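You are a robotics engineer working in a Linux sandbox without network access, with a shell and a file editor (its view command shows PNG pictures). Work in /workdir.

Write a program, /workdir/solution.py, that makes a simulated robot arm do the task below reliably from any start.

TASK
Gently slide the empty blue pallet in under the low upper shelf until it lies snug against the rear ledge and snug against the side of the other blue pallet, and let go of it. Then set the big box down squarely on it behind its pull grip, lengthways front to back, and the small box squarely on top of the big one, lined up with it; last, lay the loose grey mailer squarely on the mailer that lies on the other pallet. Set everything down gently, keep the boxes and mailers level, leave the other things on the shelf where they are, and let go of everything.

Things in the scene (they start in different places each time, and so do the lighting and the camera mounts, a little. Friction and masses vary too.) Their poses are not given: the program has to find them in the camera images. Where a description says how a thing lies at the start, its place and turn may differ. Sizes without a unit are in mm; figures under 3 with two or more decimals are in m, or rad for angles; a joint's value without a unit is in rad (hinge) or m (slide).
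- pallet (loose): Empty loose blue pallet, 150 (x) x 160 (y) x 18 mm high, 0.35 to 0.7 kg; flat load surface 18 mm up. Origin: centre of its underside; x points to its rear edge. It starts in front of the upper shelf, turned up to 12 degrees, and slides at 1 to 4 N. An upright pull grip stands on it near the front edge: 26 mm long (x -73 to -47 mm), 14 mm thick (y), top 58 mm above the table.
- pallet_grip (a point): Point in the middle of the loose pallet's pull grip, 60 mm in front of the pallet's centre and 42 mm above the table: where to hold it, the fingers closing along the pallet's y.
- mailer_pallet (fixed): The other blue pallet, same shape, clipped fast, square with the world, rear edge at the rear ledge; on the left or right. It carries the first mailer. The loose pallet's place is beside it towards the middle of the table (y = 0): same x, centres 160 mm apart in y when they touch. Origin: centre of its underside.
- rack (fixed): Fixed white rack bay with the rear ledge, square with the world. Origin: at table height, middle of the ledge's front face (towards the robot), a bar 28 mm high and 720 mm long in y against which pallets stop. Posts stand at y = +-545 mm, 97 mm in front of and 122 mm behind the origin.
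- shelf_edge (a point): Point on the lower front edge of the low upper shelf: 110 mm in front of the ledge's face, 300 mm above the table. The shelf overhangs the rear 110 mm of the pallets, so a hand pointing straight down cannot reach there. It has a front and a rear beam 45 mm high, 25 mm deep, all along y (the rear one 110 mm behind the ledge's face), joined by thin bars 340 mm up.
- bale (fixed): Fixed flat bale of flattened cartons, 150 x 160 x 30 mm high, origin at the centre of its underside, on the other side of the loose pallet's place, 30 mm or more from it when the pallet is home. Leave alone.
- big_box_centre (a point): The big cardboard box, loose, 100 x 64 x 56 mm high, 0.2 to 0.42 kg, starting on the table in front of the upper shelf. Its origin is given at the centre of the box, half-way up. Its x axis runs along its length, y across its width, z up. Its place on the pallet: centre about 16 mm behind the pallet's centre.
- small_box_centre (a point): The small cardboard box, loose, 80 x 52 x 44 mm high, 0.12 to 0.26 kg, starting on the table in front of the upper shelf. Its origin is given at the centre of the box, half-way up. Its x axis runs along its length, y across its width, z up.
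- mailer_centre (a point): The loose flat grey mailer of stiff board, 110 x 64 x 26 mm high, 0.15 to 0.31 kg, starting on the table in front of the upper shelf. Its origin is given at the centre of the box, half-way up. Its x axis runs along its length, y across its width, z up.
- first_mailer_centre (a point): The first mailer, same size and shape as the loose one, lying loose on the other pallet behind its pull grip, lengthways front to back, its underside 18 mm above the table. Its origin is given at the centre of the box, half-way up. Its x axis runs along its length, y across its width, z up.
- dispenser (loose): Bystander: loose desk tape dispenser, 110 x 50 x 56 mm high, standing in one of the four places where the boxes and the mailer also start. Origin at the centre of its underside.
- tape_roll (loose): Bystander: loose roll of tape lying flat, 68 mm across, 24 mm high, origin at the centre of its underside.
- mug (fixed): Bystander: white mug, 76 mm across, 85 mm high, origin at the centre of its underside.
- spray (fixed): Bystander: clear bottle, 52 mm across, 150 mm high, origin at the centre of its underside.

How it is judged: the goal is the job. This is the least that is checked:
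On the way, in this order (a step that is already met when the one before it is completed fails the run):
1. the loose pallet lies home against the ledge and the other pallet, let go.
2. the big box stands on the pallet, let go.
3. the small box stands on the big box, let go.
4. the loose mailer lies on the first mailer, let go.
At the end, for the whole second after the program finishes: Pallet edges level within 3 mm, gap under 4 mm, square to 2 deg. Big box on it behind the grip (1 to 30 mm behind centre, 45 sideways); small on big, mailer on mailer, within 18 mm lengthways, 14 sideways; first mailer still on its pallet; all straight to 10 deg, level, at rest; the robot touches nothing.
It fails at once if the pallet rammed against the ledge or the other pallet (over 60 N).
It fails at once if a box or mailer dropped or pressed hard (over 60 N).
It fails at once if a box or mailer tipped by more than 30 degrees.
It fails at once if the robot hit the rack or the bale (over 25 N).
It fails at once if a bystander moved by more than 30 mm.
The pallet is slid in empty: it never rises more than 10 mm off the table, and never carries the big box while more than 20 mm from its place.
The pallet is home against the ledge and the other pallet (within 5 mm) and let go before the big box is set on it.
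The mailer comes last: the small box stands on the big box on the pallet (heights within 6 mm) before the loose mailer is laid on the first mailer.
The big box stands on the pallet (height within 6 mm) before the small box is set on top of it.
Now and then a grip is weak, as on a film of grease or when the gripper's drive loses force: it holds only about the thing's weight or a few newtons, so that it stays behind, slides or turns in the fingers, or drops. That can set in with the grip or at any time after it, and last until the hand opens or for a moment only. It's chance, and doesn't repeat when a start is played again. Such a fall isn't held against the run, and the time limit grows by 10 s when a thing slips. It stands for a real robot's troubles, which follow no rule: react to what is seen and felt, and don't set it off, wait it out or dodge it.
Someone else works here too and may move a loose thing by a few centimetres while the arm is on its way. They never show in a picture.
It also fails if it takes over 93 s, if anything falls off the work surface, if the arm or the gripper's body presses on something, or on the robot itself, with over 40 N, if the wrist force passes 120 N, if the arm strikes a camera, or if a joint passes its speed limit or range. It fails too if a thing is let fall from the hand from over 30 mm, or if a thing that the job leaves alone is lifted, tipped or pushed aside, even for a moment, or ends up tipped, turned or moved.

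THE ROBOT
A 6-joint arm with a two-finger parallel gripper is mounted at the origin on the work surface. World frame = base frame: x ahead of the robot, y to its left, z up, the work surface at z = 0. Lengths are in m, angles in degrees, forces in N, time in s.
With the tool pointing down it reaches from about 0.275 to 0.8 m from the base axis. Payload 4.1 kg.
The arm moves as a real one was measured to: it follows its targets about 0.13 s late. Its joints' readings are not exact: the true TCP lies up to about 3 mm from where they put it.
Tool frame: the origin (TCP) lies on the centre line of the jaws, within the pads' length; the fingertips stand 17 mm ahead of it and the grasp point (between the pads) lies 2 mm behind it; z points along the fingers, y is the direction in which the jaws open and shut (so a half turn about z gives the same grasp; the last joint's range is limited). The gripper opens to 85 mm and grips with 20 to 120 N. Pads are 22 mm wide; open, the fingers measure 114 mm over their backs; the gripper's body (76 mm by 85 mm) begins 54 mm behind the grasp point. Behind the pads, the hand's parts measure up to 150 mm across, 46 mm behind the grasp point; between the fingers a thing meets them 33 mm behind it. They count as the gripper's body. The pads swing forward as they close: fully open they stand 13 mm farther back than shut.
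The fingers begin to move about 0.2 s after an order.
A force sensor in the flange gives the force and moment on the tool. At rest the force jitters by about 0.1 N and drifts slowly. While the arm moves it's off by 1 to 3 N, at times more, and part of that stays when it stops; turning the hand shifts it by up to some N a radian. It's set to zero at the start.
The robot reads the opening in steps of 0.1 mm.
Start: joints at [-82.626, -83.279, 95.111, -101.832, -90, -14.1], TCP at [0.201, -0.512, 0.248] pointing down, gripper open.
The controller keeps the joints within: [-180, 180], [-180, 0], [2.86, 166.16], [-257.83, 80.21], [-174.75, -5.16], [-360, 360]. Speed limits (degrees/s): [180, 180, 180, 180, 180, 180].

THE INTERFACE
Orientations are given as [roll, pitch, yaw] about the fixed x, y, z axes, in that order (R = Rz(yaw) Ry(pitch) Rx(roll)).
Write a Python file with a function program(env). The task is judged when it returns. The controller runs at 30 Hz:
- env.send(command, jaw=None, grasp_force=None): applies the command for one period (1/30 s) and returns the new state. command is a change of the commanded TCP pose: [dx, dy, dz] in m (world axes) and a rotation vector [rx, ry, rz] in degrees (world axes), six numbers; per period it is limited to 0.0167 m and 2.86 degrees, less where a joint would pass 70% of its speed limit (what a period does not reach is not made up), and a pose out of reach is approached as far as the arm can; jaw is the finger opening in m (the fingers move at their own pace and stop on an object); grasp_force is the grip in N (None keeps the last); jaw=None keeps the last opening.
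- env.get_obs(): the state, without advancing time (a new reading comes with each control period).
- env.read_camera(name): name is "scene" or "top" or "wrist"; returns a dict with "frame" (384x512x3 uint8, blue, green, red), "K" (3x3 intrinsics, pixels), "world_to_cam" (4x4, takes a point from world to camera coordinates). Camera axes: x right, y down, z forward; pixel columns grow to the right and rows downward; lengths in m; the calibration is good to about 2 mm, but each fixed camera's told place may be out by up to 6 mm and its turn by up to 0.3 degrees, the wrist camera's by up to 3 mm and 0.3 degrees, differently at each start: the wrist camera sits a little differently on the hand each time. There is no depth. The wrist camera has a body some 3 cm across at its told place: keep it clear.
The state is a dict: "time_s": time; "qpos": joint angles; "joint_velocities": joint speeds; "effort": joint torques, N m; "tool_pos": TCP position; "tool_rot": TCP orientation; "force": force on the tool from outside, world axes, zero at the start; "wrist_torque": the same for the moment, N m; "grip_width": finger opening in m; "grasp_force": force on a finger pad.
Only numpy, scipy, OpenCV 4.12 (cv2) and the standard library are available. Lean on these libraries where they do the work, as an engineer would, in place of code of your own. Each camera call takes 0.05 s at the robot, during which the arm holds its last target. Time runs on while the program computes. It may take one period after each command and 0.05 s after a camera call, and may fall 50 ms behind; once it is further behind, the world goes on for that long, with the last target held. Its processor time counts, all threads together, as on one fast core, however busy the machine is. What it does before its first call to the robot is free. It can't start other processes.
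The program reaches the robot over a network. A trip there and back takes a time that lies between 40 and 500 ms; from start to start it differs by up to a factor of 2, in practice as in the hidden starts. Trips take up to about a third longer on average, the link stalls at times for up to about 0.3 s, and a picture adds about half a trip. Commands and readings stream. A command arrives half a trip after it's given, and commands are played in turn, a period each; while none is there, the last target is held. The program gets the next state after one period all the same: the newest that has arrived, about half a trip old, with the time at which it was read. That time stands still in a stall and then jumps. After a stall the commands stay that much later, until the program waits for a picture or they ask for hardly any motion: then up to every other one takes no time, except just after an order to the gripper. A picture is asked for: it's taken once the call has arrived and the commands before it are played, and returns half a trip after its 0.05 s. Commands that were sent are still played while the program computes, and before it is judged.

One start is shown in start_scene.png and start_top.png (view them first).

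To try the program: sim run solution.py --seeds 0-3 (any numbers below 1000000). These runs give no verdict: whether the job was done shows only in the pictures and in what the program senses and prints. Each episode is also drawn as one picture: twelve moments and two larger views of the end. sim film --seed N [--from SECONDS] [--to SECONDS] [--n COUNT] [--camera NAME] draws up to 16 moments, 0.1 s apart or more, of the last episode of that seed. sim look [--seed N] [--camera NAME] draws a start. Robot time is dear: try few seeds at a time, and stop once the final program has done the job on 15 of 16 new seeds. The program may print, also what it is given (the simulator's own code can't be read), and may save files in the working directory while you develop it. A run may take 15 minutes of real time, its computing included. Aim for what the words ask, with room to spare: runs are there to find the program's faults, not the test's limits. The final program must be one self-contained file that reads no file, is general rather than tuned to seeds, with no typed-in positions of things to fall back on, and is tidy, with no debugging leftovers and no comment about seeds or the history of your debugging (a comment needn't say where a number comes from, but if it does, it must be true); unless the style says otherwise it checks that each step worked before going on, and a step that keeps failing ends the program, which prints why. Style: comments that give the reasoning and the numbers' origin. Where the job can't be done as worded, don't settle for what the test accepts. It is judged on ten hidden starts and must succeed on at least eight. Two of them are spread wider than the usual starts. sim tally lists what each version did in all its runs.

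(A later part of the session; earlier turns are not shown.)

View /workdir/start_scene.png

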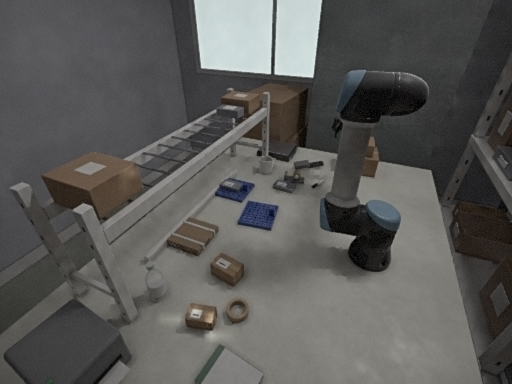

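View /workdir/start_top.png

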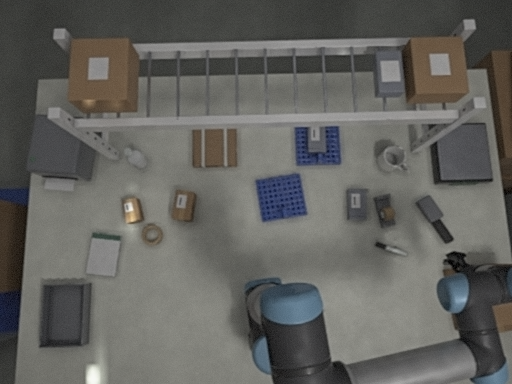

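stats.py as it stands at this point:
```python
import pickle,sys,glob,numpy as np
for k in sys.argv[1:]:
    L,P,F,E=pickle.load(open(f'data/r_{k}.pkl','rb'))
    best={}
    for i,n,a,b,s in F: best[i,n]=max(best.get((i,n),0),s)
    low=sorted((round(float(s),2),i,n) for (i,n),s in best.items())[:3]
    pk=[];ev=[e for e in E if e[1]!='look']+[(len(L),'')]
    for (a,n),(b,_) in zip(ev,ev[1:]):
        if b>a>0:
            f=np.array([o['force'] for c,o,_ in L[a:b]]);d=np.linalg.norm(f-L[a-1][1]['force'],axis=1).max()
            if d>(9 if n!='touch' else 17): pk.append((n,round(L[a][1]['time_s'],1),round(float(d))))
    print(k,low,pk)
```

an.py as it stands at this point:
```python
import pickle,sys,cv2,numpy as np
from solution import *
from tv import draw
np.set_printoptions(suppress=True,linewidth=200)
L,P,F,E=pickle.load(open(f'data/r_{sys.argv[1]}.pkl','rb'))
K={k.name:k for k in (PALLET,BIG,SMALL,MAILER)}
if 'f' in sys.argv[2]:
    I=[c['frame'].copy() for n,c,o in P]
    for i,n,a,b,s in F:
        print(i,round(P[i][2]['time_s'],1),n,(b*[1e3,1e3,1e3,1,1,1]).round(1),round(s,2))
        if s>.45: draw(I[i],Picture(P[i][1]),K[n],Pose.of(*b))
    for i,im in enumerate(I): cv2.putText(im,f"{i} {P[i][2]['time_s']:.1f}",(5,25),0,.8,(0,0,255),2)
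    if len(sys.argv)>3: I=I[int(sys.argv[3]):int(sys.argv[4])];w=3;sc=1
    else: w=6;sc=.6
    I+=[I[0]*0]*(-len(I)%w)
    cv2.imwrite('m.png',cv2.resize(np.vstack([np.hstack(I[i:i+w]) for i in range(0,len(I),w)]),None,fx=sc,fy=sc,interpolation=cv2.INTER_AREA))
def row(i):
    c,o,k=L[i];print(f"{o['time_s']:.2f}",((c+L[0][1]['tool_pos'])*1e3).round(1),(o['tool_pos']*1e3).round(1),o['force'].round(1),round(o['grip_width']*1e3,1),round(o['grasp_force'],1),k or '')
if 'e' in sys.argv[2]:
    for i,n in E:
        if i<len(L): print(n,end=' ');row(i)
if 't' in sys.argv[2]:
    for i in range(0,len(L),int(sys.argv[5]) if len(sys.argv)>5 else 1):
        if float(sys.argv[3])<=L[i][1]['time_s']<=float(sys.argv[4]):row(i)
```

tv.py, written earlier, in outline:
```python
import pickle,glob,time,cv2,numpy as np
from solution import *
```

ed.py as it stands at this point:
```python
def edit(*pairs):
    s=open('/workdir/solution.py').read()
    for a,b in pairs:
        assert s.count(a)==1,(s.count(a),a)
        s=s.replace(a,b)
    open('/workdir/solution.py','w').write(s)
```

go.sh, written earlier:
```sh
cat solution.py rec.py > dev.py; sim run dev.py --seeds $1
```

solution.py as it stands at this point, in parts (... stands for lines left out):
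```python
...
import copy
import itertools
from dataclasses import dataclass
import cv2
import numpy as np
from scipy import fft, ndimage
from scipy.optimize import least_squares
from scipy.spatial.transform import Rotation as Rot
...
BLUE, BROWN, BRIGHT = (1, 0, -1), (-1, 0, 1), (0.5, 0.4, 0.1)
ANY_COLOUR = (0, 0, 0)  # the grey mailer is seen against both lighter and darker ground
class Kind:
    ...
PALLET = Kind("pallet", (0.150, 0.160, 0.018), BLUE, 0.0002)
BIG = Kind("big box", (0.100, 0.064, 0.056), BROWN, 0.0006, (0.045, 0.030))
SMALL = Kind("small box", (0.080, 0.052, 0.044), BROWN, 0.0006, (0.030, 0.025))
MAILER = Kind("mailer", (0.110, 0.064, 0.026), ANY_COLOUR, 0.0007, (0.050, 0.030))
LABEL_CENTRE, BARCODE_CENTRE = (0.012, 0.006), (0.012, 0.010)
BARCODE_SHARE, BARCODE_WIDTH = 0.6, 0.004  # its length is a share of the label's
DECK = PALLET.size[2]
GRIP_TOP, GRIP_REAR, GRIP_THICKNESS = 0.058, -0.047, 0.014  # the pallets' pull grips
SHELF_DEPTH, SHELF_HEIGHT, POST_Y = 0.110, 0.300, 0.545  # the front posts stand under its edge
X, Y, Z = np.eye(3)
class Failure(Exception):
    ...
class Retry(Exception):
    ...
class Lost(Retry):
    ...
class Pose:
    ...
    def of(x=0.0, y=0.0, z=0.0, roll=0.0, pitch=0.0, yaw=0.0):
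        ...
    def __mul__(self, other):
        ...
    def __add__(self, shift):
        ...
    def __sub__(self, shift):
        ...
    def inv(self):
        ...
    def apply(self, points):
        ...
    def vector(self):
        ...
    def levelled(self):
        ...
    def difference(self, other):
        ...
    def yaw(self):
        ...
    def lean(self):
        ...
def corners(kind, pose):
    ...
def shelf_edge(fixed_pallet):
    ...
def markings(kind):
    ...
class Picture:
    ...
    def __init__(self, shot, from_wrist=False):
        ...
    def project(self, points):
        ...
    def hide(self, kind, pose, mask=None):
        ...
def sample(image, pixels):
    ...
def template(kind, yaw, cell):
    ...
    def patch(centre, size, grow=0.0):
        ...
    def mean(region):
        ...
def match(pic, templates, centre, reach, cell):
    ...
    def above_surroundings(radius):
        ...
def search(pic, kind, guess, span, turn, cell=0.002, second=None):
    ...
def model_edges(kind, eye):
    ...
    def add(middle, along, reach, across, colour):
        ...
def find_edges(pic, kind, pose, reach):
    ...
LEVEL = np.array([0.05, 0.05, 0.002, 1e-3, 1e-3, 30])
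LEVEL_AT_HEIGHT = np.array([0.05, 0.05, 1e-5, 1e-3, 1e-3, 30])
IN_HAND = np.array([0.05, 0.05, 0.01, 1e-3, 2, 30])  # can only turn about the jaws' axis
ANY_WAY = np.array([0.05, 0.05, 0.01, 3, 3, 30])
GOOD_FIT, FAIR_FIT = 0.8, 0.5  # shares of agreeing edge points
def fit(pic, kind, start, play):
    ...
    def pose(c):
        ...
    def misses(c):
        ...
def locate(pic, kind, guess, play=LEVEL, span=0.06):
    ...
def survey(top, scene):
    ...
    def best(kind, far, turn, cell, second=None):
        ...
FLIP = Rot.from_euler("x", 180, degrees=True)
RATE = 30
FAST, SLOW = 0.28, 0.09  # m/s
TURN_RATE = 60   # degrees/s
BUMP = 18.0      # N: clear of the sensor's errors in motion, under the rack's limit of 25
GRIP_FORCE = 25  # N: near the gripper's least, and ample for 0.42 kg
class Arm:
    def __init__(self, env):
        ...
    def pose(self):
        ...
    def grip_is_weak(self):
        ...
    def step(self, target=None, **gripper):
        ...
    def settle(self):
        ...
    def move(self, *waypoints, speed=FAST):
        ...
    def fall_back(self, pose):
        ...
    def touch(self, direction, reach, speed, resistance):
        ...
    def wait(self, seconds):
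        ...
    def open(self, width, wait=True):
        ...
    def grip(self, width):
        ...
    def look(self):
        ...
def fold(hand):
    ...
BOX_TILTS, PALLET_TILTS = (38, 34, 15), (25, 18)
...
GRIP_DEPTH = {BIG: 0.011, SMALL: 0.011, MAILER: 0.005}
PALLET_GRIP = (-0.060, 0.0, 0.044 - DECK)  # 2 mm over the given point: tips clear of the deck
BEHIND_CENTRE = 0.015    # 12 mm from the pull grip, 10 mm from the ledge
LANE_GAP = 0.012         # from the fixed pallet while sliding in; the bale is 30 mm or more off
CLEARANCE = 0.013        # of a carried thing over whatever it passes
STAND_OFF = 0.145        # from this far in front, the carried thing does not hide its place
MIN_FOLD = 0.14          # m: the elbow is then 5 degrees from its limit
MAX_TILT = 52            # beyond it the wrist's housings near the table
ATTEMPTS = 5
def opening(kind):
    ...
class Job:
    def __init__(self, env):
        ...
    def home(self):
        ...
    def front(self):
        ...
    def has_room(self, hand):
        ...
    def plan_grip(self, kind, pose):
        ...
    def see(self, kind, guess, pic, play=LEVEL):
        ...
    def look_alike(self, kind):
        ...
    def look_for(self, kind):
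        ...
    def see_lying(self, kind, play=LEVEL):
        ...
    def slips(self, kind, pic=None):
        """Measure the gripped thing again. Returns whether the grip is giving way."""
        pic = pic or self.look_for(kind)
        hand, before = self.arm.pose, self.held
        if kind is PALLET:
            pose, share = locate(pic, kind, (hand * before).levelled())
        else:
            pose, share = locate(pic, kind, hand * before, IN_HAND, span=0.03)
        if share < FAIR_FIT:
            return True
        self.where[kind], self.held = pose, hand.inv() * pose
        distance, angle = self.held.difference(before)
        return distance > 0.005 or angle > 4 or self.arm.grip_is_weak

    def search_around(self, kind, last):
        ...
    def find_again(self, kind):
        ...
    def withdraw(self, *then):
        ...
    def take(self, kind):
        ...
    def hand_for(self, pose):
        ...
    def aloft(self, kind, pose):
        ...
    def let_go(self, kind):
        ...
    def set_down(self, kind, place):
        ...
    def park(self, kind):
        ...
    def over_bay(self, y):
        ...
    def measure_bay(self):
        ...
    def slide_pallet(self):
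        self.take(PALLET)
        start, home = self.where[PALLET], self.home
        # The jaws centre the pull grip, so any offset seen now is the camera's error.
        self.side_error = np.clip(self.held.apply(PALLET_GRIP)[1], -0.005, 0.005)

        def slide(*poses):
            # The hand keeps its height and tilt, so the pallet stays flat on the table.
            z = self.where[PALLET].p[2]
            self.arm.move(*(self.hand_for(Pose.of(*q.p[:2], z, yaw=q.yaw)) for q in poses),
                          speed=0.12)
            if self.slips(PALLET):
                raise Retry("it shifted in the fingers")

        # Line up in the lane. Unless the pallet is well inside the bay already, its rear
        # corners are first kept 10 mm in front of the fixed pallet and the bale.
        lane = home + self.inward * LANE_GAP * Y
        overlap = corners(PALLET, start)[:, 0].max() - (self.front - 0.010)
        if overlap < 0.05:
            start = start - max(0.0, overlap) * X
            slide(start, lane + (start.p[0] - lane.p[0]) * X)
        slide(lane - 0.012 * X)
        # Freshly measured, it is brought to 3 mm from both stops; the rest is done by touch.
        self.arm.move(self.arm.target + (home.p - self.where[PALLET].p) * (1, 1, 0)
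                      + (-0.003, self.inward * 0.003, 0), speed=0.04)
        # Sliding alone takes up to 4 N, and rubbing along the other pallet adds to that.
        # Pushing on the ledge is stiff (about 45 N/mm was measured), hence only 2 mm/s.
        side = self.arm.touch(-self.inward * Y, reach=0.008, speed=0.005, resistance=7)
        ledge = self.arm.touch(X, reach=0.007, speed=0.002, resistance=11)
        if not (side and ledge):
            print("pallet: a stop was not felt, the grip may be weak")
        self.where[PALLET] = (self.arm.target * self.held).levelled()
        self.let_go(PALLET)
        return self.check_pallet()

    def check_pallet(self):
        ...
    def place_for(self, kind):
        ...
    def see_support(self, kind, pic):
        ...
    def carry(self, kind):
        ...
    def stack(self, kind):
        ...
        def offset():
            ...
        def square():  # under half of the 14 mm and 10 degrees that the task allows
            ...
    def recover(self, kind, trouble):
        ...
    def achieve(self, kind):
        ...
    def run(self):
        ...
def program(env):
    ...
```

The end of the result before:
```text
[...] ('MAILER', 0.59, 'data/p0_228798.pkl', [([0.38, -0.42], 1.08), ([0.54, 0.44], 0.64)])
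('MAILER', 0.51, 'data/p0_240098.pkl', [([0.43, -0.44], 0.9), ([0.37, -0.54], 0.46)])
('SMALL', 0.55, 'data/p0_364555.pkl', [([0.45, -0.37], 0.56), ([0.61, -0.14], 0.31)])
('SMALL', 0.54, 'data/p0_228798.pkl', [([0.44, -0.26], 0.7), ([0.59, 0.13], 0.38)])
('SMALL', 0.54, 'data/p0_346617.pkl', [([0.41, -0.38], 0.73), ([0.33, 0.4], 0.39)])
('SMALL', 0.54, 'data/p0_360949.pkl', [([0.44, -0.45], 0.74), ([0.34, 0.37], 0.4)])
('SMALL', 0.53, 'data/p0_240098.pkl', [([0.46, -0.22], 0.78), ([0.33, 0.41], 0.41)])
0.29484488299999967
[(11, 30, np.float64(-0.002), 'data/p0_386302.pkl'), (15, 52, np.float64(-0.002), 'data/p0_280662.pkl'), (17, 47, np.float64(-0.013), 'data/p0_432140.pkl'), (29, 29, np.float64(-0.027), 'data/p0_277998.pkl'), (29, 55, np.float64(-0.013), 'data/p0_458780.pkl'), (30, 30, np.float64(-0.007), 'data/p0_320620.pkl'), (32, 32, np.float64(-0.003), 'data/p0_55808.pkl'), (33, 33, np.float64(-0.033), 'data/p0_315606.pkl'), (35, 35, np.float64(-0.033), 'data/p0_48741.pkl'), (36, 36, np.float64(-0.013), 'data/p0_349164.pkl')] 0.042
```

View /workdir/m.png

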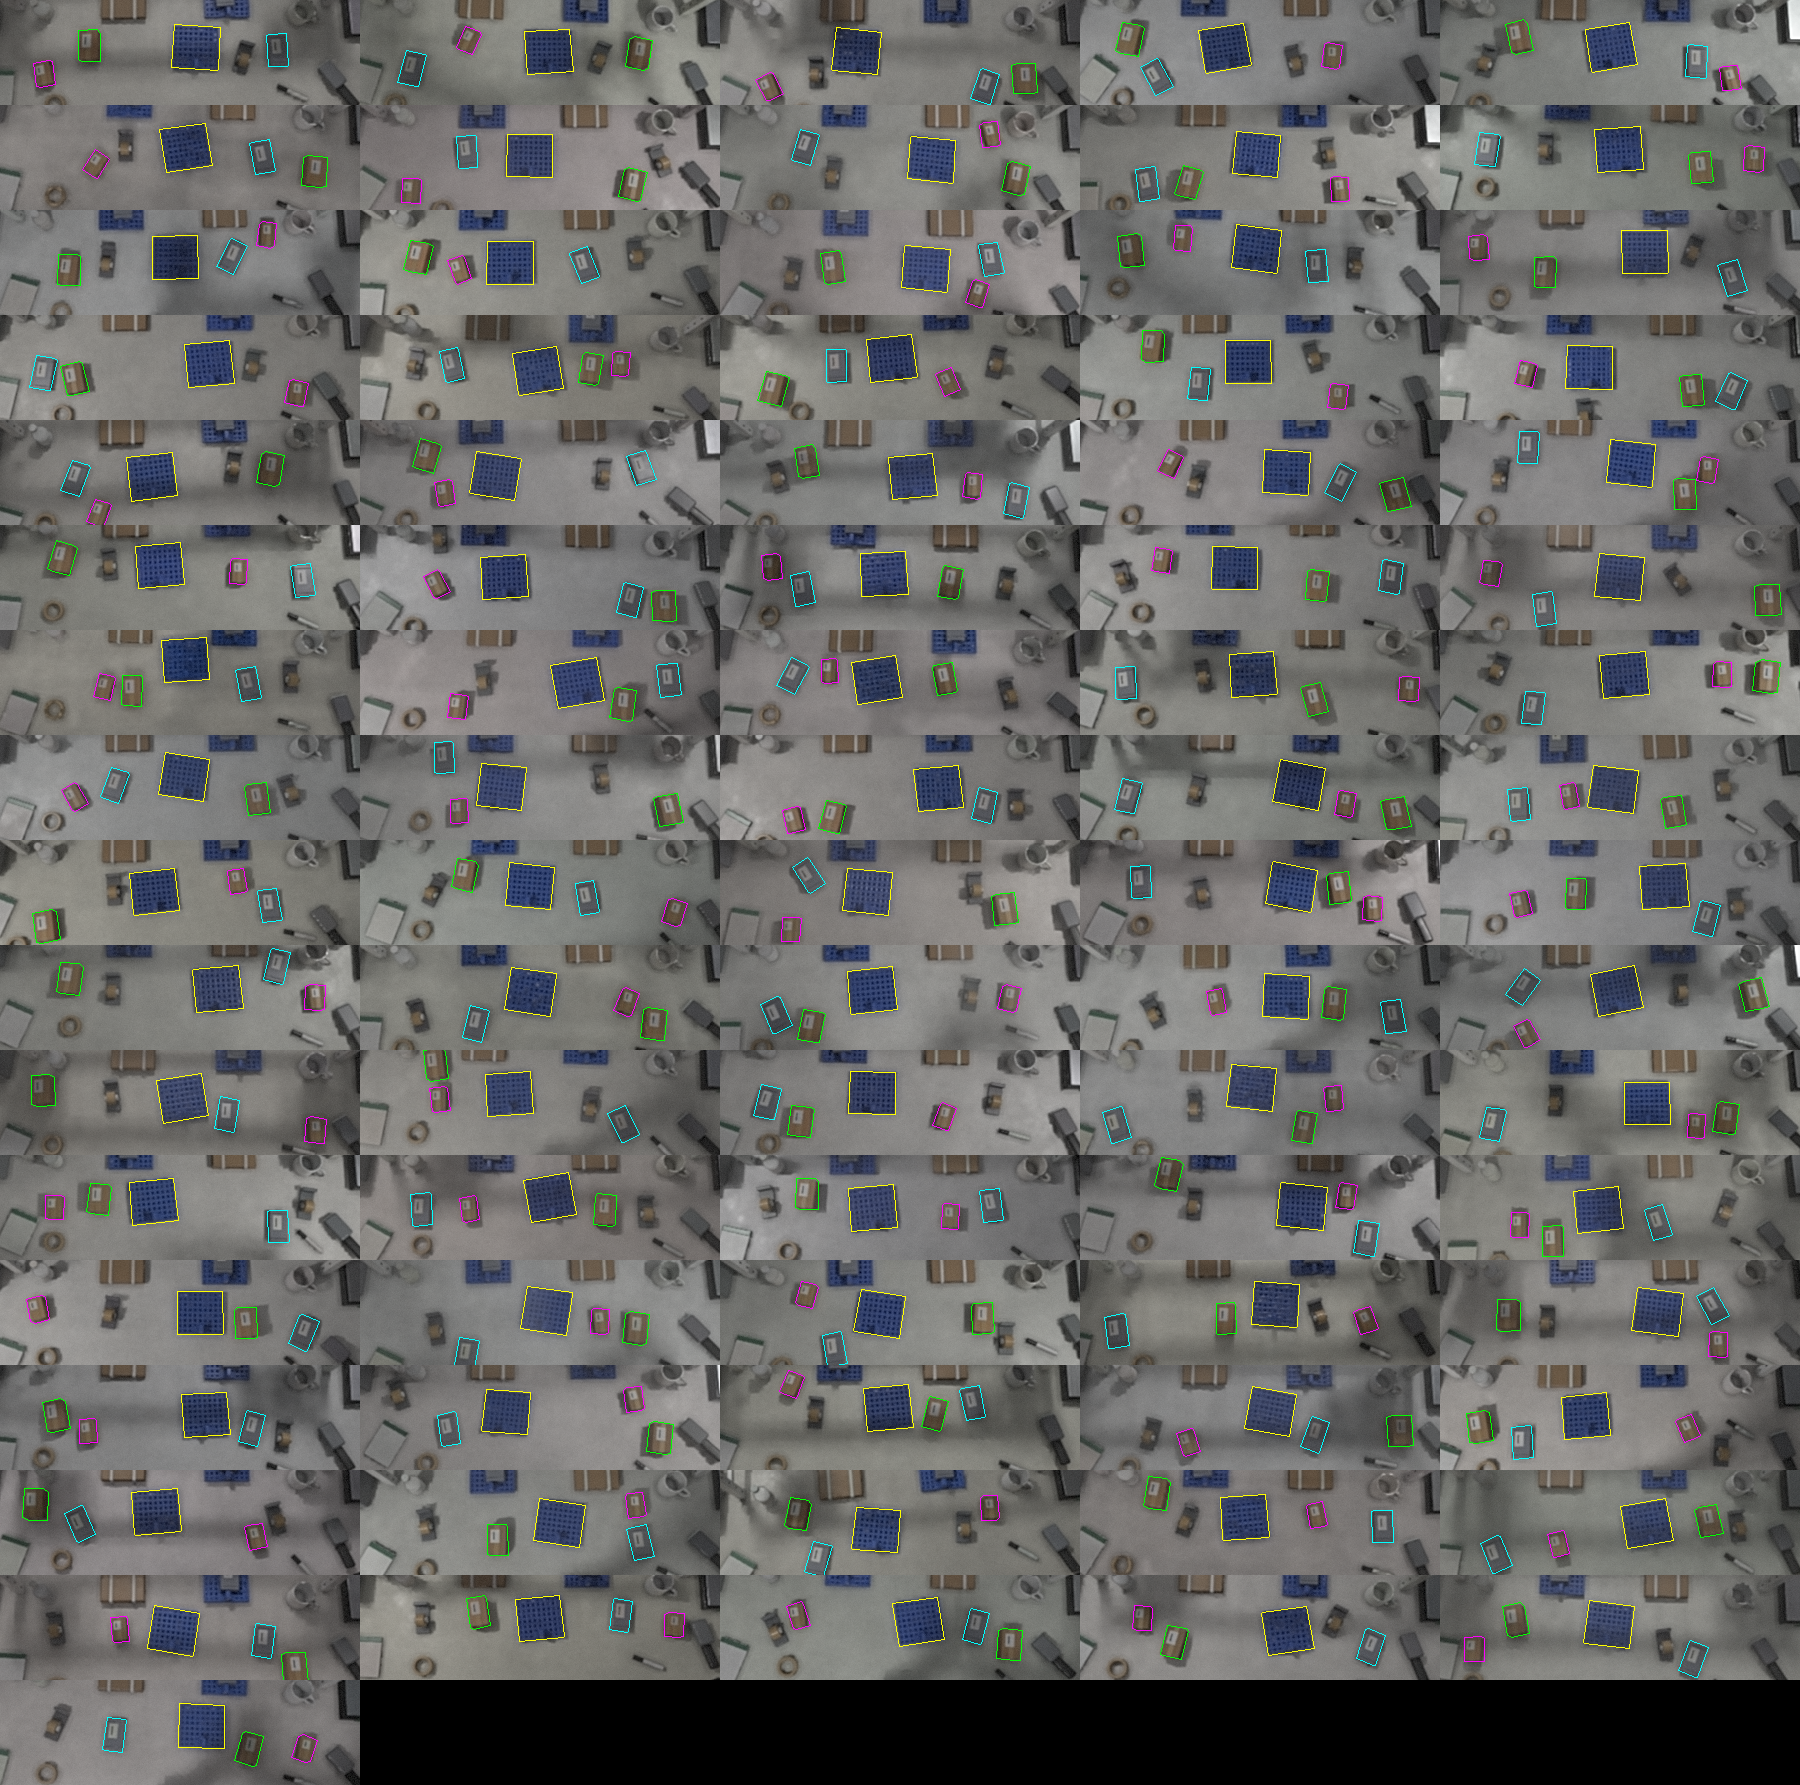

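```bash
cd /workdir; python3 - <<'E'
import glob,os
fs=sorted(glob.glob('data/p0*'));ts=sorted(fs,key=os.path.getmtime)
for i in (65,55,62,24,7): print(i,fs[i],ts.index(fs[i])-21+200)
E
sim run solution.py --seeds 102 | grep -v drawn
```

```text
65 data/p0_48741.pkl 193
55 data/p0_406823.pkl 233
62 data/p0_439577.pkl 195
24 data/p0_233345.pkl 246
7 data/p0_129199.pkl 203
seed 102: ran (78.28 s, 0.38 s of it while the program computed)
  peaks (forces smoothed over 0.04 s; joint_speed as a share of its limit): {'wrist_N': 12.11, 'joint_speed': 0.28}; upsets: ['pallet was moved 26 mm at 2.6 s']
  printed:
    pallet: a stop was not felt, the grip may be weak
    pallet: -0.2 mm from level, gap -0.4 mm, turned -0.2 deg
    big box: -0.6 mm along, +0.1 mm across, turned -0.0 deg
    small box: -1.2 mm along, -0.0 mm across, turned -0.5 deg
    mailer, at 65 s: it slid in the fingers on the way
    mailer: -1.7 mm along, -0.2 mm across, turned -0.2 deg
    Done.
1 run
```

```bash
cd /workdir; for s in 14 233 16 203; do sim run solution.py --seeds $s | grep -v "1 run"; done
```

```text
seed 14: ran (60.82 s, 0.46 s of it while the program computed)
  peaks (forces smoothed over 0.04 s; joint_speed as a share of its limit): {'wrist_N': 24.52, 'joint_speed': 0.3}
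  printed:
    pallet: -0.7 mm from level, gap -0.4 mm, turned +0.2 deg
    big box: +0.0 mm along, +0.6 mm across, turned -0.1 deg
    small box: -0.8 mm along, +0.3 mm across, turned -0.3 deg
    mailer: -1.1 mm along, +0.4 mm across, turned -0.2 deg
    Done.
seed 14 drawn, picture: /workdir/pics/film_111_14.png
seed 233: ran (63.04 s, 0.88 s of it while the program computed)
  peaks (forces smoothed over 0.04 s; joint_speed as a share of its limit): {'wrist_N': 23.45, 'joint_speed': 0.3}
  printed:
    pallet: +0.2 mm from level, gap -0.7 mm, turned -0.0 deg
    big box: -0.2 mm along, -0.1 mm across, turned +0.0 deg
    small box: -0.7 mm along, +0.1 mm across, turned +0.1 deg
    mailer: -1.6 mm along, -0.0 mm across, turned -0.5 deg
    Done.
seed 233 drawn, picture: /workdir/pics/film_112_233.png
seed 16: ran (61.08 s, 0.38 s of it while the program computed)
  peaks (forces smoothed over 0.04 s; joint_speed as a share of its limit): {'wrist_N': 22.06, 'joint_speed': 0.34}; upsets: ['pallet was moved 20 mm at 2.5 s']
  printed:
    pallet: -0.0 mm from level, gap -0.6 mm, turned +0.0 deg
    big box: -1.2 mm along, -0.1 mm across, turned +0.0 deg
    small box: -1.3 mm along, -0.1 mm across, turned -0.4 deg
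    mailer: -1.9 mm along, -0.2 mm across, turned -0.3 deg
    Done.
seed 16 drawn, picture: /workdir/pics/film_113_16.png
seed 203: ran (62.08 s, 0.22 s of it while the program computed)
  peaks (forces smoothed over 0.04 s; joint_speed as a share of its limit): {'wrist_N': 20.57, 'joint_speed': 0.31}; upsets: ['pallet was moved 23 mm at 2.5 s']
  printed:
    pallet: -0.1 mm from level, gap -0.5 mm, turned -0.1 deg
    big box: +0.6 mm along, +0.3 mm across, turned +0.1 deg
    small box: the pads press too weakly, gripping again
    small box: -0.2 mm along, +0.2 mm across, turned -0.6 deg
    mailer: -2.0 mm along, +0.0 mm across, turned -0.2 deg
    Done.
seed 203 drawn, picture: /workdir/pics/film_114_203.png
```

```bash
cd /workdir; sim film --seed 14 --from 48 --to 53.5 --n 12 --camera wrist
```

```text
picture: /workdir/pics/part_1_14.png
```

View /workdir/pics/part_1_14.png

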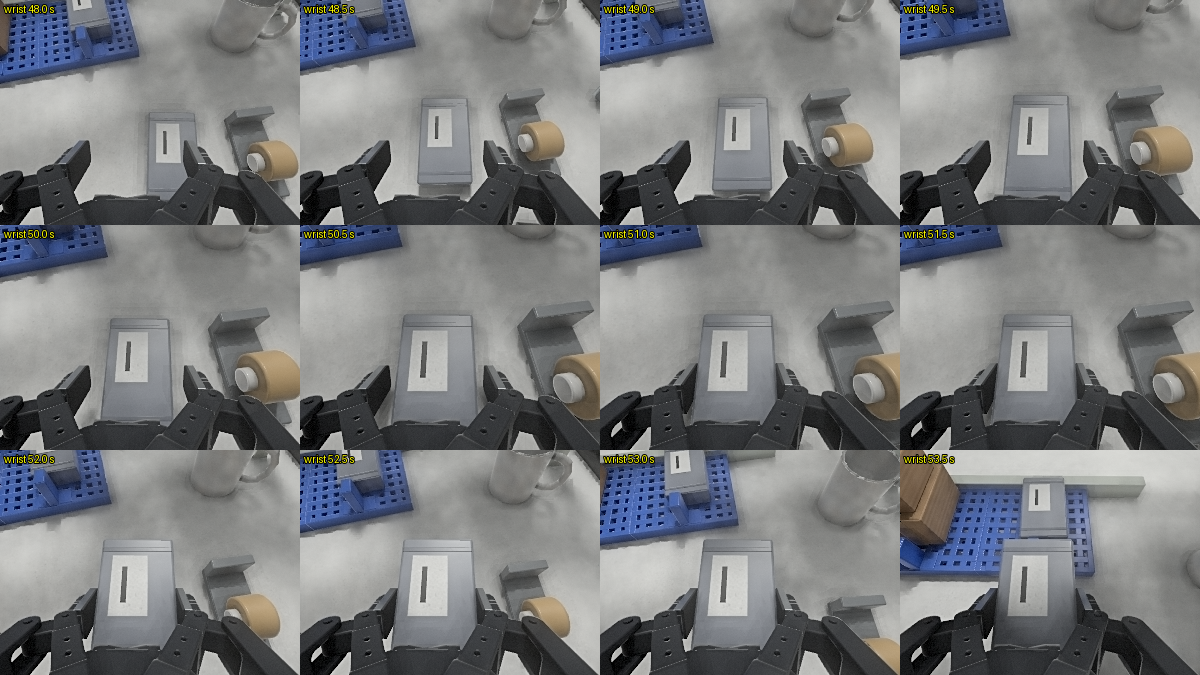

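```bash
cd /workdir; awk 'length>100{print FILENAME": "FNR}' solution.py; md5sum solution.py; sim run solution.py --seeds 1000-1007 | grep -v -e drawn -e printed:
```

```text
3b254554d64984734e5dfcf03166e889  solution.py
seed 1000: ran (64.87 s, 0.33 s of it while the program computed)
  peaks (forces smoothed over 0.04 s; joint_speed as a share of its limit): {'wrist_N': 24.35, 'joint_speed': 0.33}; upsets: ['pallet was moved 30 mm at 1.8 s']
    pallet: -0.4 mm from level, gap -0.6 mm, turned -0.2 deg
    big box: -0.1 mm along, +0.1 mm across, turned +0.0 deg
    small box: +0.4 mm along, -0.2 mm across, turned +0.2 deg
    mailer: -1.4 mm along, +0.1 mm across, turned -0.1 deg
    Done.
seed 1001: ran (63.78 s, 0.32 s of it while the program computed)
  peaks (forces smoothed over 0.04 s; joint_speed as a share of its limit): {'wrist_N': 22.71, 'joint_speed': 0.35}; upsets: ['pallet was moved 31 mm at 2.2 s']
    pallet: +0.2 mm from level, gap -0.6 mm, turned +0.2 deg
    big box: +0.2 mm along, +0.1 mm across, turned +0.1 deg
    small box: -0.3 mm along, +0.1 mm across, turned -0.3 deg
    mailer: -2.2 mm along, -0.1 mm across, turned -0.3 deg
    Done.
seed 1002: ran (58.94 s, 0.42 s of it while the program computed)
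  peaks (forces smoothed over 0.04 s; joint_speed as a share of its limit): {'wrist_N': 19.54, 'joint_speed': 0.31}
    pallet: -0.2 mm from level, gap -0.3 mm, turned -0.0 deg
    big box: -1.0 mm along, -0.1 mm across, turned +0.1 deg
    small box: -0.9 mm along, -0.3 mm across, turned -0.0 deg
    mailer: -2.6 mm along, +0.0 mm across, turned -0.5 deg
    Done.
seed 1003: ran (63.67 s, 0.36 s of it while the program computed)
  peaks (forces smoothed over 0.04 s; joint_speed as a share of its limit): {'wrist_N': 21.91, 'joint_speed': 0.31}; upsets: ['pallet was moved 34 mm at 1.8 s']
    pallet: +0.3 mm from level, gap -0.2 mm, turned +0.1 deg
    big box: -0.6 mm along, +0.4 mm across, turned +0.4 deg
    small box: -1.2 mm along, +0.2 mm across, turned +0.5 deg
    mailer: -2.3 mm along, +0.3 mm across, turned -0.0 deg
    Done.
seed 1004: ran (63.13 s, 0.25 s of it while the program computed)
  peaks (forces smoothed over 0.04 s; joint_speed as a share of its limit): {'wrist_N': 23.25, 'joint_speed': 0.41}; upsets: ['pallet was moved 32 mm at 2.4 s']
    pallet: +0.4 mm from level, gap -0.5 mm, turned +0.1 deg
    big box: -0.8 mm along, +0.0 mm across, turned +0.0 deg
    small box: -0.8 mm along, +0.0 mm across, turned -0.1 deg
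    mailer: -2.3 mm along, -0.1 mm across, turned -0.1 deg
    Done.
seed 1005: ran (59.7 s, 0.28 s of it while the program computed)
  peaks (forces smoothed over 0.04 s; joint_speed as a share of its limit): {'wrist_N': 23.28, 'joint_speed': 0.29}
    pallet: -0.7 mm from level, gap -0.6 mm, turned +0.3 deg
    big box: -0.1 mm along, +0.2 mm across, turned +0.3 deg
    small box: +0.0 mm along, +0.0 mm across, turned +0.2 deg
    mailer: -1.1 mm along, +0.3 mm across, turned -0.1 deg
    Done.
seed 1006: ran (64.42 s, 0.29 s of it while the program computed)
  peaks (forces smoothed over 0.04 s; joint_speed as a share of its limit): {'wrist_N': 55.1, 'joint_speed': 0.28}; upsets: ['pallet was moved 27 mm at 2.5 s']
    pallet, at 12 s: it shifted in the fingers
    pallet: -0.1 mm from level, gap -0.2 mm, turned +0.1 deg
    big box: +0.5 mm along, +0.3 mm across, turned +0.1 deg
    small box: +0.5 mm along, +0.1 mm across, turned +0.0 deg
    mailer: -1.2 mm along, +0.1 mm across, turned -0.3 deg
    Done.
seed 1007: ran (59.84 s, 0.27 s of it while the program computed)
  peaks (forces smoothed over 0.04 s; joint_speed as a share of its limit): {'wrist_N': 22.84, 'joint_speed': 0.27}; upsets: ['pallet was moved 19 mm at 2.0 s']
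    pallet: +0.0 mm from level, gap -0.2 mm, turned -0.0 deg
    big box: -0.4 mm along, +0.1 mm across, turned +0.3 deg
    small box: -0.3 mm along, -0.2 mm across, turned +0.2 deg
    mailer: -1.0 mm along, +0.1 mm across, turned -0.4 deg
    Done.
8 run
```

```bash
cd /workdir; sim film --seed 1006 --from 7 --to 19 --n 16 --camera wrist
```

```text
picture: /workdir/pics/part_2_1006.png
```

View /workdir/pics/part_2_1006.png

```bash
cd /workdir; sh go.sh 1006
```

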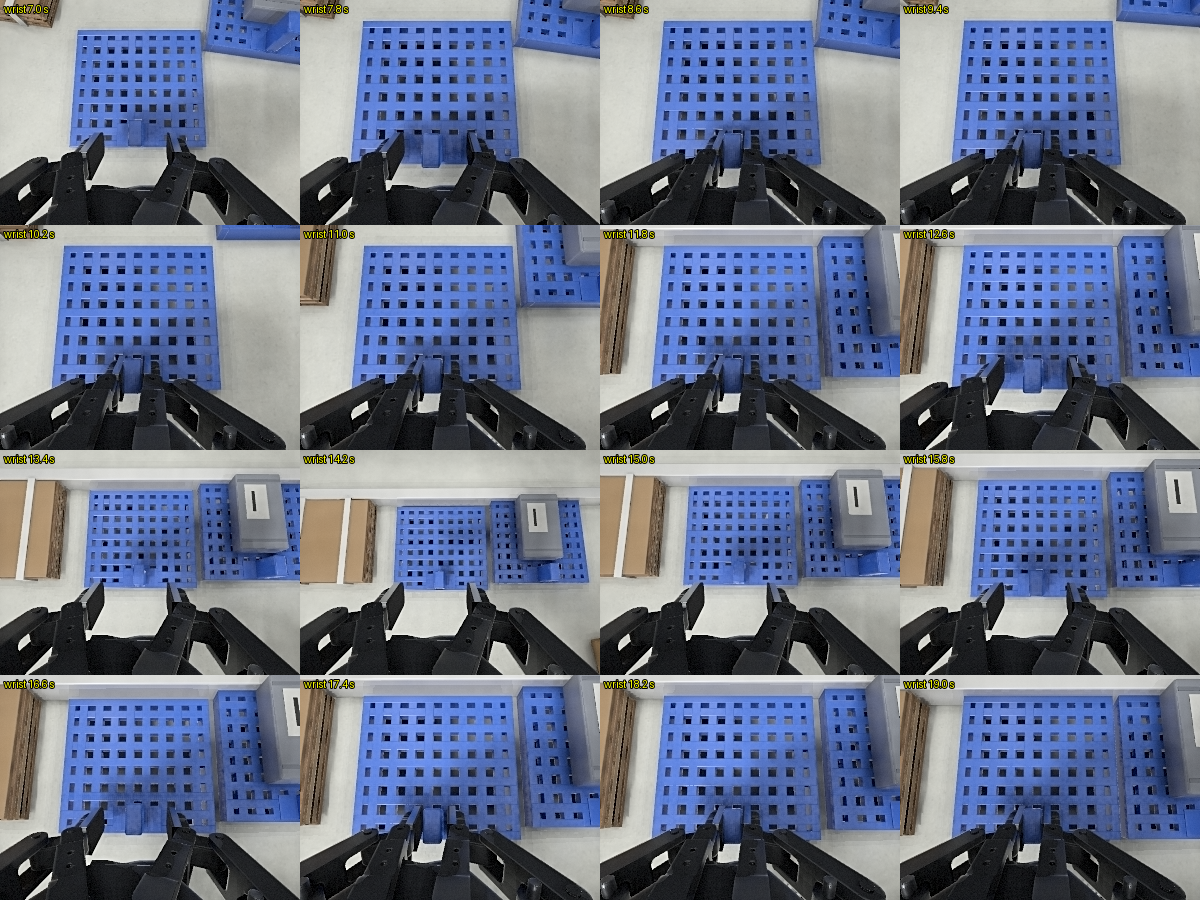

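```text
seed 1006: ran (64.61 s, 0.56 s of it while the program computed)
  peaks (forces smoothed over 0.04 s; joint_speed as a share of its limit): {'wrist_N': 50.52, 'joint_speed': 0.28}; upsets: ['pallet was moved 27 mm at 2.6 s']
  printed:
    pallet, at 12 s: it shifted in the fingers
    pallet: -0.1 mm from level, gap -0.2 mm, turned +0.1 deg
    big box: +0.5 mm along, +0.3 mm across, turned +0.1 deg
    small box: +0.2 mm along, -0.0 mm across, turned +0.3 deg
    mailer: -1.2 mm along, +0.1 mm across, turned -0.3 deg
    Done.
    key 45839
seed 1006 drawn, picture: /workdir/pics/film_123_1006.png
1 run
```

```bash
cd /workdir; python3 stats.py 45839; python3 an.py 45839 f | head -16; python3 an.py 45839 t 7.8 12.4 3;python3 - <<'E'
import pickle,numpy as np
L=pickle.load(open('data/r_45839.pkl','rb'))[0]
print([(round(o['time_s'],2),o['force'].round().tolist()) for c,o,k in L if np.linalg.norm(o['force'])>24])
E
```

```text
45839 [(0.87, 30, 'mailer'), (0.88, 26, 'small box'), (0.89, 15, 'big box')] [('move', 18.4, 32), ('touch', 21.0, 20), ('open', 21.6, 37)]
2 3.3 mailer [ 682.2 -191.1   45.     0.     0.     1.7] 0.38
2 3.3 mailer [ 682.2 -180.4   44.7    0.     0.     0. ] 0.97
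2 3.3 pallet [ 664.1 -187.    16.9    0.     0.     0.3] 1.0
3 5.0 pallet [488.4 -34.2  16.5   0.   -0.    9.2] 0.54
3 5.0 pallet [522.3 -28.5  15.2   0.    0.    9.4] 0.92
4 6.2 pallet [520.9 -29.   16.6   0.    0.    9.2] 0.94
5 7.1 pallet [520.5 -28.9  16.8  -0.    0.    9.2] 0.92
6 8.9 pallet [521.1 -30.   16.7  -0.   -0.    9.3] 0.95
7 10.1 pallet [492.1 -15.   16.6  -0.   -0.    0.4] 0.96
8 12.1 pallet [649.2 -17.2  20.8   0.   -0.    0.3] 0.95
9 14.2 pallet [652.6 -15.4  17.1  -0.   -0.    0.3] 0.9
10 15.1 pallet [652.5 -15.3  16.9   0.    0.    0.3] 0.96
11 16.0 pallet [652.  -15.2  17.2  -0.   -0.    0.3] 0.92
12 17.8 pallet [649.2 -17.4  20.9   0.   -0.    0.3] 0.95
13 18.4 pallet [652.  -15.3  21.    0.   -0.    0.3] 0.96
14 23.4 pallet [663.4 -27.3  16.9   0.    0.    0.3] 0.94
7.87 [461.3 -38.5  43. ] [459.9 -38.7  46.1] [3.3 1.8 1. ] 55.1 0.0 
7.97 [461.3 -38.5  43. ] [460.9 -38.5  43.6] [4.  1.5 1.1] 55.1 0.0 
8.07 [461.3 -38.5  43. ] [461.2 -38.5  43.1] [3.  1.3 0.5] 55.1 0.0 
8.18 [461.3 -38.5  43. ] [461.3 -38.5  43. ] [3.8 1.1 0.9] 55.1 0.0 
8.28 [461.3 -38.5  43. ] [461.3 -38.5  43. ] [3.7 1.4 0.8] 55.1 0.0 
8.38 [461.3 -38.5  43. ] [461.3 -38.5  43. ] [3.7 1.4 0.6] 49.1 0.0 
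8.47 [461.3 -38.5  43. ] [461.3 -38.5  43. ] [3.2 1.3 0.9] 35.5 0.0 
8.57 [461.3 -38.5  43. ] [461.3 -38.5  43. ] [3.5 1.3 0.8] 19.2 0.0 
8.67 [461.3 -38.5  43. ] [461.3 -38.6  43. ] [3.6 1.3 1.7] 13.6 27.4 
8.78 [461.3 -38.5  43. ] [461.3 -38.6  43. ] [3.8 1.1 1.2] 13.6 27.4 
9.00 [460.3 -38.5  43. ] [461.3 -38.6  43. ] [4.1 1.2 0.8] 13.6 27.4 
9.09 [454.3 -38.5  43. ] [461.  -38.6  43.1] [4.5 0.8 0.6] 13.6 27.3 
9.20 [443.5 -38.3  43. ] [457.7 -38.6  43. ] [ 4.2  1.  -0.2] 13.6 27.2 
9.30 [435.1 -34.7  43. ] [449.9 -38.5  43. ] [ 4.5  0.5 -0.7] 13.6 27.2 
9.38 [432.2 -25.6  43. ] [442.  -37.4  43. ] [ 4.7  0.9 -0.3] 13.6 27.1 
9.49 [431.9 -17.1  43. ] [435.  -31.7  43. ] [3.1 0.2 0.6] 13.6 27.2 
9.60 [431.8 -14.3  43. ] [432.6 -22.6  43. ] [ 3.4  1.  -0. ] 13.6 27.3 
9.70 [431.8 -14.1  43. ] [432.  -16.7  43. ] [2.9 1.4 0.3] 13.6 27.4 
9.80 [431.8 -14.1  43. ] [431.8 -14.7  43. ] [ 4.1 -0.3  1.1] 13.6 27.4 
9.90 [431.8 -14.1  43. ] [431.8 -14.3  43. ] [ 3.2 -1.   0.8] 13.6 27.3 
10.12 [431.9 -14.1  43. ] [431.8 -14.2  43. ] [ 3.6 -0.7  0.8] 13.6 27.4 
10.21 [434.1 -14.1  43. ] [431.8 -14.2  43. ] [ 2.  -0.5  1.8] 13.6 27.5 
10.32 [442.1 -14.1  43. ] [432.7 -14.1  43. ] [1.6 0.5 2.2] 13.6 27.7 
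10.41 [453.8 -14.1  43. ] [436.4 -14.2  43. ] [1.  0.7 1.5] 13.6 27.5 
10.53 [465.8 -14.1  43. ] [446.6 -14.2  43. ] [ 1.1  2.2 -0.3] 13.6 27.4 
10.62 [477.8 -14.1  43. ] [456.9 -14.2  43. ] [ 1.  -0.3 -0.1] 13.6 27.4 
10.72 [489.8 -14.1  43. ] [469.8 -14.2  43. ] [0.8 3.  0.9] 13.6 27.4 
10.81 [501.8 -14.1  43. ] [479.8 -14.2  43. ] [1.6 1.1 1.4] 13.6 27.4 
10.92 [513.8 -14.1  43. ] [492.8 -14.2  43. ] [1.6 1.7 1. ] 13.6 27.5 
11.03 [525.8 -14.1  43. ] [505.8 -14.2  43.1] [1.1 0.5 1.7] 13.6 27.6 
11.12 [537.8 -14.1  43. ] [516.8 -14.2  43.1] [1.1 1.8 1.9] 13.6 27.6 
11.22 [549.8 -14.1  43. ] [528.9 -14.2  43.1] [0.4 1.6 2.3] 13.6 27.6 
11.32 [561.8 -14.1  43. ] [541.9 -14.2  43.1] [0.7 2.  2.7] 13.6 27.7 
11.43 [573.8 -14.1  43. ] [553.9 -14.2  43.1] [0.4 1.7 3.1] 13.6 27.7 
11.52 [584.8 -14.1  43. ] [564.9 -14.2  43.2] [0.9 2.6 4.1] 13.6 27.7 
11.62 [590.7 -14.1  43. ] [576.6 -14.2  43.2] [0.  2.  3.8] 13.6 27.8 
11.72 [591.7 -14.1  43. ] [586.4 -14.2  43.2] [2.5 0.7 3. ] 13.6 27.8 
11.82 [591.7 -14.1  43. ] [590.5 -14.2  43.3] [1.  0.5 4.5] 13.6 27.9 
11.92 [591.7 -14.1  43. ] [591.5 -14.2  43.3] [0.3 1.5 5.1] 13.6 27.9 
12.15 [591.7 -14.1  43. ] [591.9 -14.2  43.3] [0.3 1.1 4.7] 13.6 27.9 
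12.24 [591.7 -14.1  43. ] [591.9 -14.2  43.3] [0.4 1.5 4.5] 13.6 28.0 
12.34 [591.7 -14.1  43. ] [591.8 -14.1  43.2] [1.5 1.5 0.9] 14.9 0.0 
[(19.12, [-20.0, 7.0, 18.0]), (19.15, [-22.0, 7.0, 19.0]), (19.18, [-23.0, 8.0, 19.0]), (19.23, [-24.0, 8.0, 19.0]), (19.26, [-24.0, 8.0, 20.0]), (19.29, [-25.0, 9.0, 20.0]), (19.32, [-25.0, 9.0, 20.0]), (19.35, [-25.0, 10.0, 20.0]), (19.38, [-25.0, 11.0, 21.0]), (19.43, [-25.0, 13.0, 21.0]), (19.45, [-25.0, 12.0, 21.0]), (19.48, [-25.0, 12.0, 20.0]), (19.52, [-25.0, 12.0, 20.0]), (19.56, [-25.0, 13.0, 20.0]), (19.59, [-25.0, 12.0, 21.0]), (19.62, [-24.0, 12.0, 20.0]), (19.65, [-25.0, 12.0, 20.0]), (19.68, [-25.0, 12.0, 21.0]), (19.73, [-25.0, 12.0, 21.0]), (19.76, [-25.0, 12.0, 21.0]), (19.79, [-25.0, 12.0, 21.0]), (19.82, [-25.0, 12.0, 20.0]), (19.85, [-25.0, 12.0, 20.0]), (19.89, [-24.0, 12.0, 21.0]), (19.93, [-25.0, 12.0, 20.0]), (19.96, [-25.0, 12.0, 20.0]), (19.98, [-25.0, 12.0, 20.0]), (20.02, [-24.0, 12.0, 20.0]), (20.06, [-25.0, 12.0, 20.0]), (20.08, [-24.0, 12.0, 19.0]), (20.12, [-24.0, 13.0, 19.0]), (20.15, [-24.0, 12.0, 19.0]), (20.18, [-24.0, 12.0, 19.0]), (20.23, [-24.0, 13.0, 20.0]), (20.25, [-25.0, 12.0, 20.0]), (20.28, [-25.0, 12.0, 20.0]), (20.31, [-25.0, 12.0, 20.0]), (20.36, [-25.0, 12.0, 20.0]), (20.38, [-24.0, 12.0, 20.0]), (20.43, [-24.0, 12.0, 20.0]), (20.46, [-24.0, 11.0, 19.0]), (20.49, [-24.0, 12.0, 20.0]), (20.52, [-24.0, 12.0, 20.0]), (20.56, [-24.0, 12.0, 20.0]), (20.59, [-24.0, 12.0, 20.0]), (20.62, [-24.0, 12.0, 20.0]), (20.66, [-24.0, 12.0, 20.0]), (20.68, [-24.0, 12.0, 19.0]), (20.72, [-24.0, 14.0, 21.0]), (20.76, [-21.0, 16.0, 18.0]), (20.78, [-25.0, 17.0, 21.0]), (20.82, [-24.0, 18.0, 22.0]), (20.85, [-24.0, 19.0, 22.0]), (20.89, [-23.0, 15.0, 20.0]), (20.92, [-23.0, 13.0, 19.0]), (20.96, [-23.0, 12.0, 19.0]), (20.98, [-23.0, 11.0, 19.0]), (21.02, [-23.0, 10.0, 19.0]), (21.05, [-23.0, 10.0, 19.0]), (21.08, [-23.0, 10.0, 19.0]), (21.12, [-25.0, 10.0, 20.0]), (21.16, [-26.0, 11.0, 21.0]), (21.19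, [-29.0, 11.0, 22.0]), (21.22, [-30.0, 11.0, 23.0]), (21.25, [-33.0, 11.0, 24.0]), (21.28, [-34.0, 11.0, 26.0]), (21.32, [-37.0, 11.0, 28.0]), (21.36, [-39.0, 11.0, 29.0]), (21.39, [-39.0, 12.0, 29.0]), (21.43, [-32.0, 11.0, 24.0]), (21.46, [-29.0, 10.0, 21.0]), (21.49, [-27.0, 10.0, 21.0]), (21.52, [-26.0, 10.0, 20.0]), (21.55, [-26.0, 10.0, 20.0]), (21.58, [-26.0, 10.0, 20.0]), (21.61, [-25.0, 10.0, 19.0]), (21.65, [-25.0, 10.0, 20.0]), (21.68, [-25.0, 10.0, 20.0]), (21.71, [-25.0, 10.0, 20.0]), (21.75, [-25.0, 10.0, 20.0])]
```

```bash
cd /workdir; cat > pl.py <<'E'
import pickle,glob,cv2,numpy as np
from solution import *
from tv import draw
L,P,F,E=pickle.load(open('data/r_45839.pkl','rb'))
c=P[8][1];pic=Picture(c,True);pic.hide(PALLET,Pose.of(.6641,-.187,.0169,yaw=.3));g=Pose.of(.652,-.015,.0166,yaw=.3)
im=cv2.resize(c['frame'],None,fx=3,fy=3,interpolation=cv2.INTER_CUBIC);im[cv2.resize(pic.clear,None,fx=3,fy=3)==0,2]=130
pts,e,n,_=find_edges(pic,PALLET,g,8)
for u in e: cv2.circle(im,tuple(((u+.5)*3).astype(int)),2,(0,255,0),-1)
cv2.imwrite('m.png',im[:950,250:1400])
for pl in (LEVEL,LEVEL_AT_HEIGHT):q,s=fit(pic,PALLET,g,pl);print(q.vector().round(4),s)
E
python3 pl.py
```

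View /workdir/m.png

```text
[ 0.6492 -0.0172  0.0208  0.     -0.      0.33  ] 0.9489795918367347
[ 0.6524 -0.015   0.0166  0.      0.      0.3532] 0.9538461538461539
```

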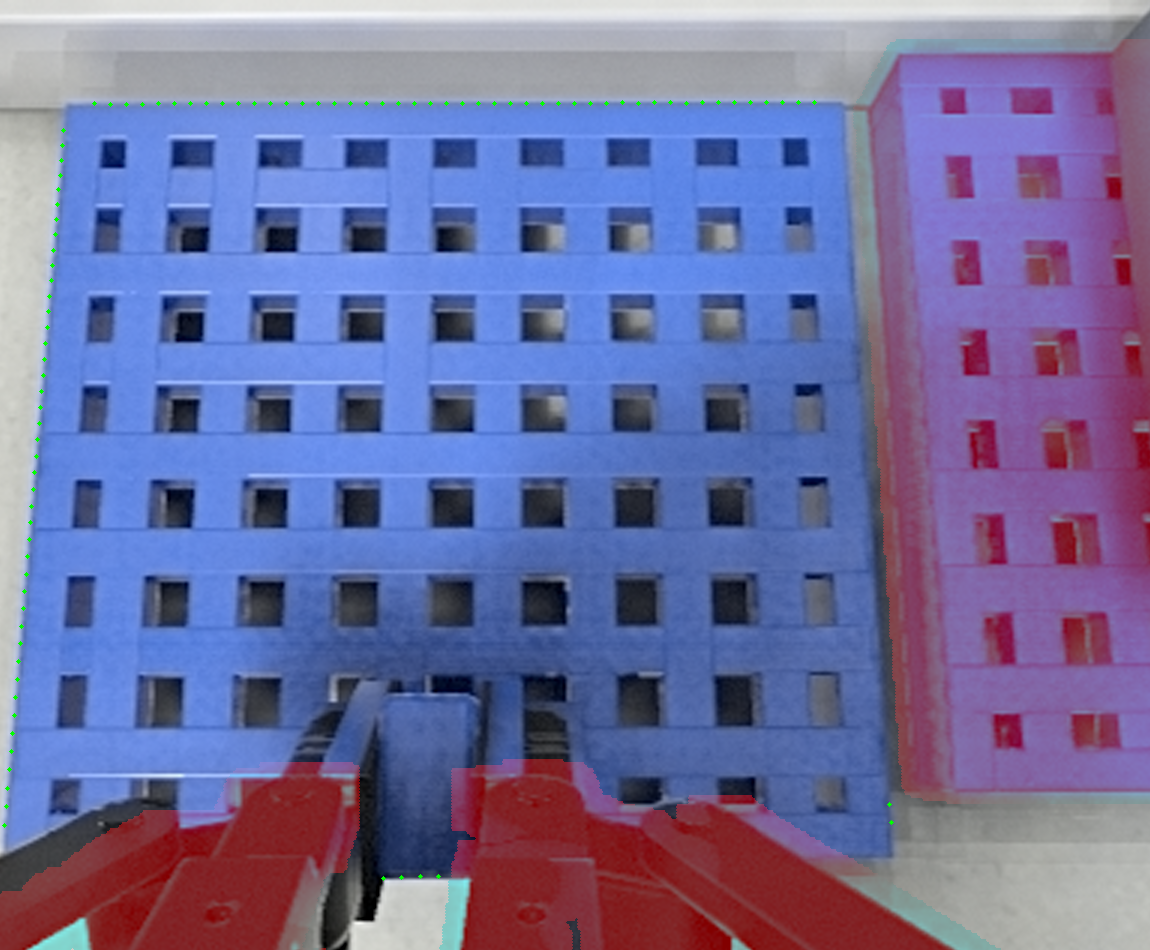

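```bash
cd /workdir; python3 - <<'E'
from ed import edit
edit(
('''            pose, share = locate(pic, kind, (hand * before).levelled())
''','''            # In the bay too few of its edges show to tell its height, which is the other's.
            guess = hand * before
            guess = Pose.of(*guess.p[:2], self.fixed.p[2], yaw=guess.yaw)
            pose, share = locate(pic, kind, guess, LEVEL_AT_HEIGHT)
'''),
("it is brought to 3 mm from both stops; the rest is done by touch.","it is brought to 4 mm from both stops; the rest is done by touch."),
("(-0.003, self.inward * 0.003, 0)","(-0.004, self.inward * 0.004, 0)"),
("reach=0.008, speed=0.005","reach=0.009, speed=0.005"),("reach=0.007, speed=0.002","reach=0.008, speed=0.002"),
)
E
cat > pl2.py <<'E'
import pickle,glob,numpy as np
from solution import *
for f in sorted(glob.glob('data/r_*')):
    L,P,F,E=pickle.load(open(f,'rb'))
    fx=Pose.of(*[b for i,n,a,b,s in F if n=='pallet'][0]);out=[]
    t=[i for i,n in E if n=='touch'];op=next(i for i,n in E if n=='open' and i>t[1]);tt=L[t[0]][1]['time_s']
    for i,(n,c,o) in enumerate(P):
        if n=='wrist' and o['grip_width']<.02 and o['time_s']<tt:
            b=[a for j,m,a,b,s in F if j==i][0];pic=Picture(c,True);pic.hide(PALLET,fx)
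            q,s=locate(pic,PALLET,Pose.of(*b[:2],fx.p[2],yaw=b[5]),LEVEL_AT_HEIGHT);out.append(round(float(s),2));last=(q.p-o['tool_pos'])
    end=L[op-1][1]['tool_pos']+last
    print(f,out,'actual minus predicted stop, mm: x',round(1e3*(end[0]-fx.p[0]),1),'gap',round(1e3*(abs(end[1]-fx.p[1])-.16),1))
E
python3 pl2.py; sim run solution.py --seeds 1006 | grep -v drawn
```

```text
data/r_103921.pkl [0.97, 0.97, 0.96] actual minus predicted stop, mm: x -2.5 gap 0.2
data/r_154033.pkl [0.94, 0.94, 0.91] actual minus predicted stop, mm: x 5.0 gap -0.4
data/r_204916.pkl [0.98, 0.98, 0.97] actual minus predicted stop, mm: x -0.4 gap -0.1
data/r_24085.pkl [0.89, 0.89, 0.82] actual minus predicted stop, mm: x -13.6 gap -0.6
data/r_246459.pkl [0.89, 0.95, 0.75] actual minus predicted stop, mm: x 1.3 gap -0.6
data/r_280662.pkl [0.82, 0.81, 0.71] actual minus predicted stop, mm: x 3.6 gap -0.1
data/r_289106.pkl [0.81, 0.84, 0.79] actual minus predicted stop, mm: x 0.6 gap -0.5
data/r_326755.pkl [0.88, 0.88, 0.82] actual minus predicted stop, mm: x 3.4 gap 0.2
data/r_373686.pkl [0.96, 0.96, 0.91] actual minus predicted stop, mm: x -0.0 gap -13.0
data/r_38771.pkl [0.89, 0.89, 0.88] actual minus predicted stop, mm: x -0.6 gap -0.2
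data/r_39342.pkl [0.8, 0.8, 0.77] actual minus predicted stop, mm: x -0.3 gap -0.0
data/r_396420.pkl [0.92, 0.92, 0.87] actual minus predicted stop, mm: x 0.7 gap -0.9
data/r_45839.pkl [0.95, 0.96, 0.95, 0.95, 0.96] actual minus predicted stop, mm: x -0.5 gap -0.3
seed 1006: ran (59.13 s, 0.26 s of it while the program computed)
  peaks (forces smoothed over 0.04 s; joint_speed as a share of its limit): {'wrist_N': 21.38, 'joint_speed': 0.28}; upsets: ['pallet was moved 27 mm at 2.5 s']
  printed:
    pallet: -0.2 mm from level, gap -0.2 mm, turned +0.1 deg
    big box: +0.4 mm along, +0.2 mm across, turned +0.1 deg
    small box: +0.9 mm along, +0.1 mm across, turned +0.1 deg
    mailer: -1.0 mm along, +0.1 mm across, turned -0.3 deg
    Done.
1 run
```

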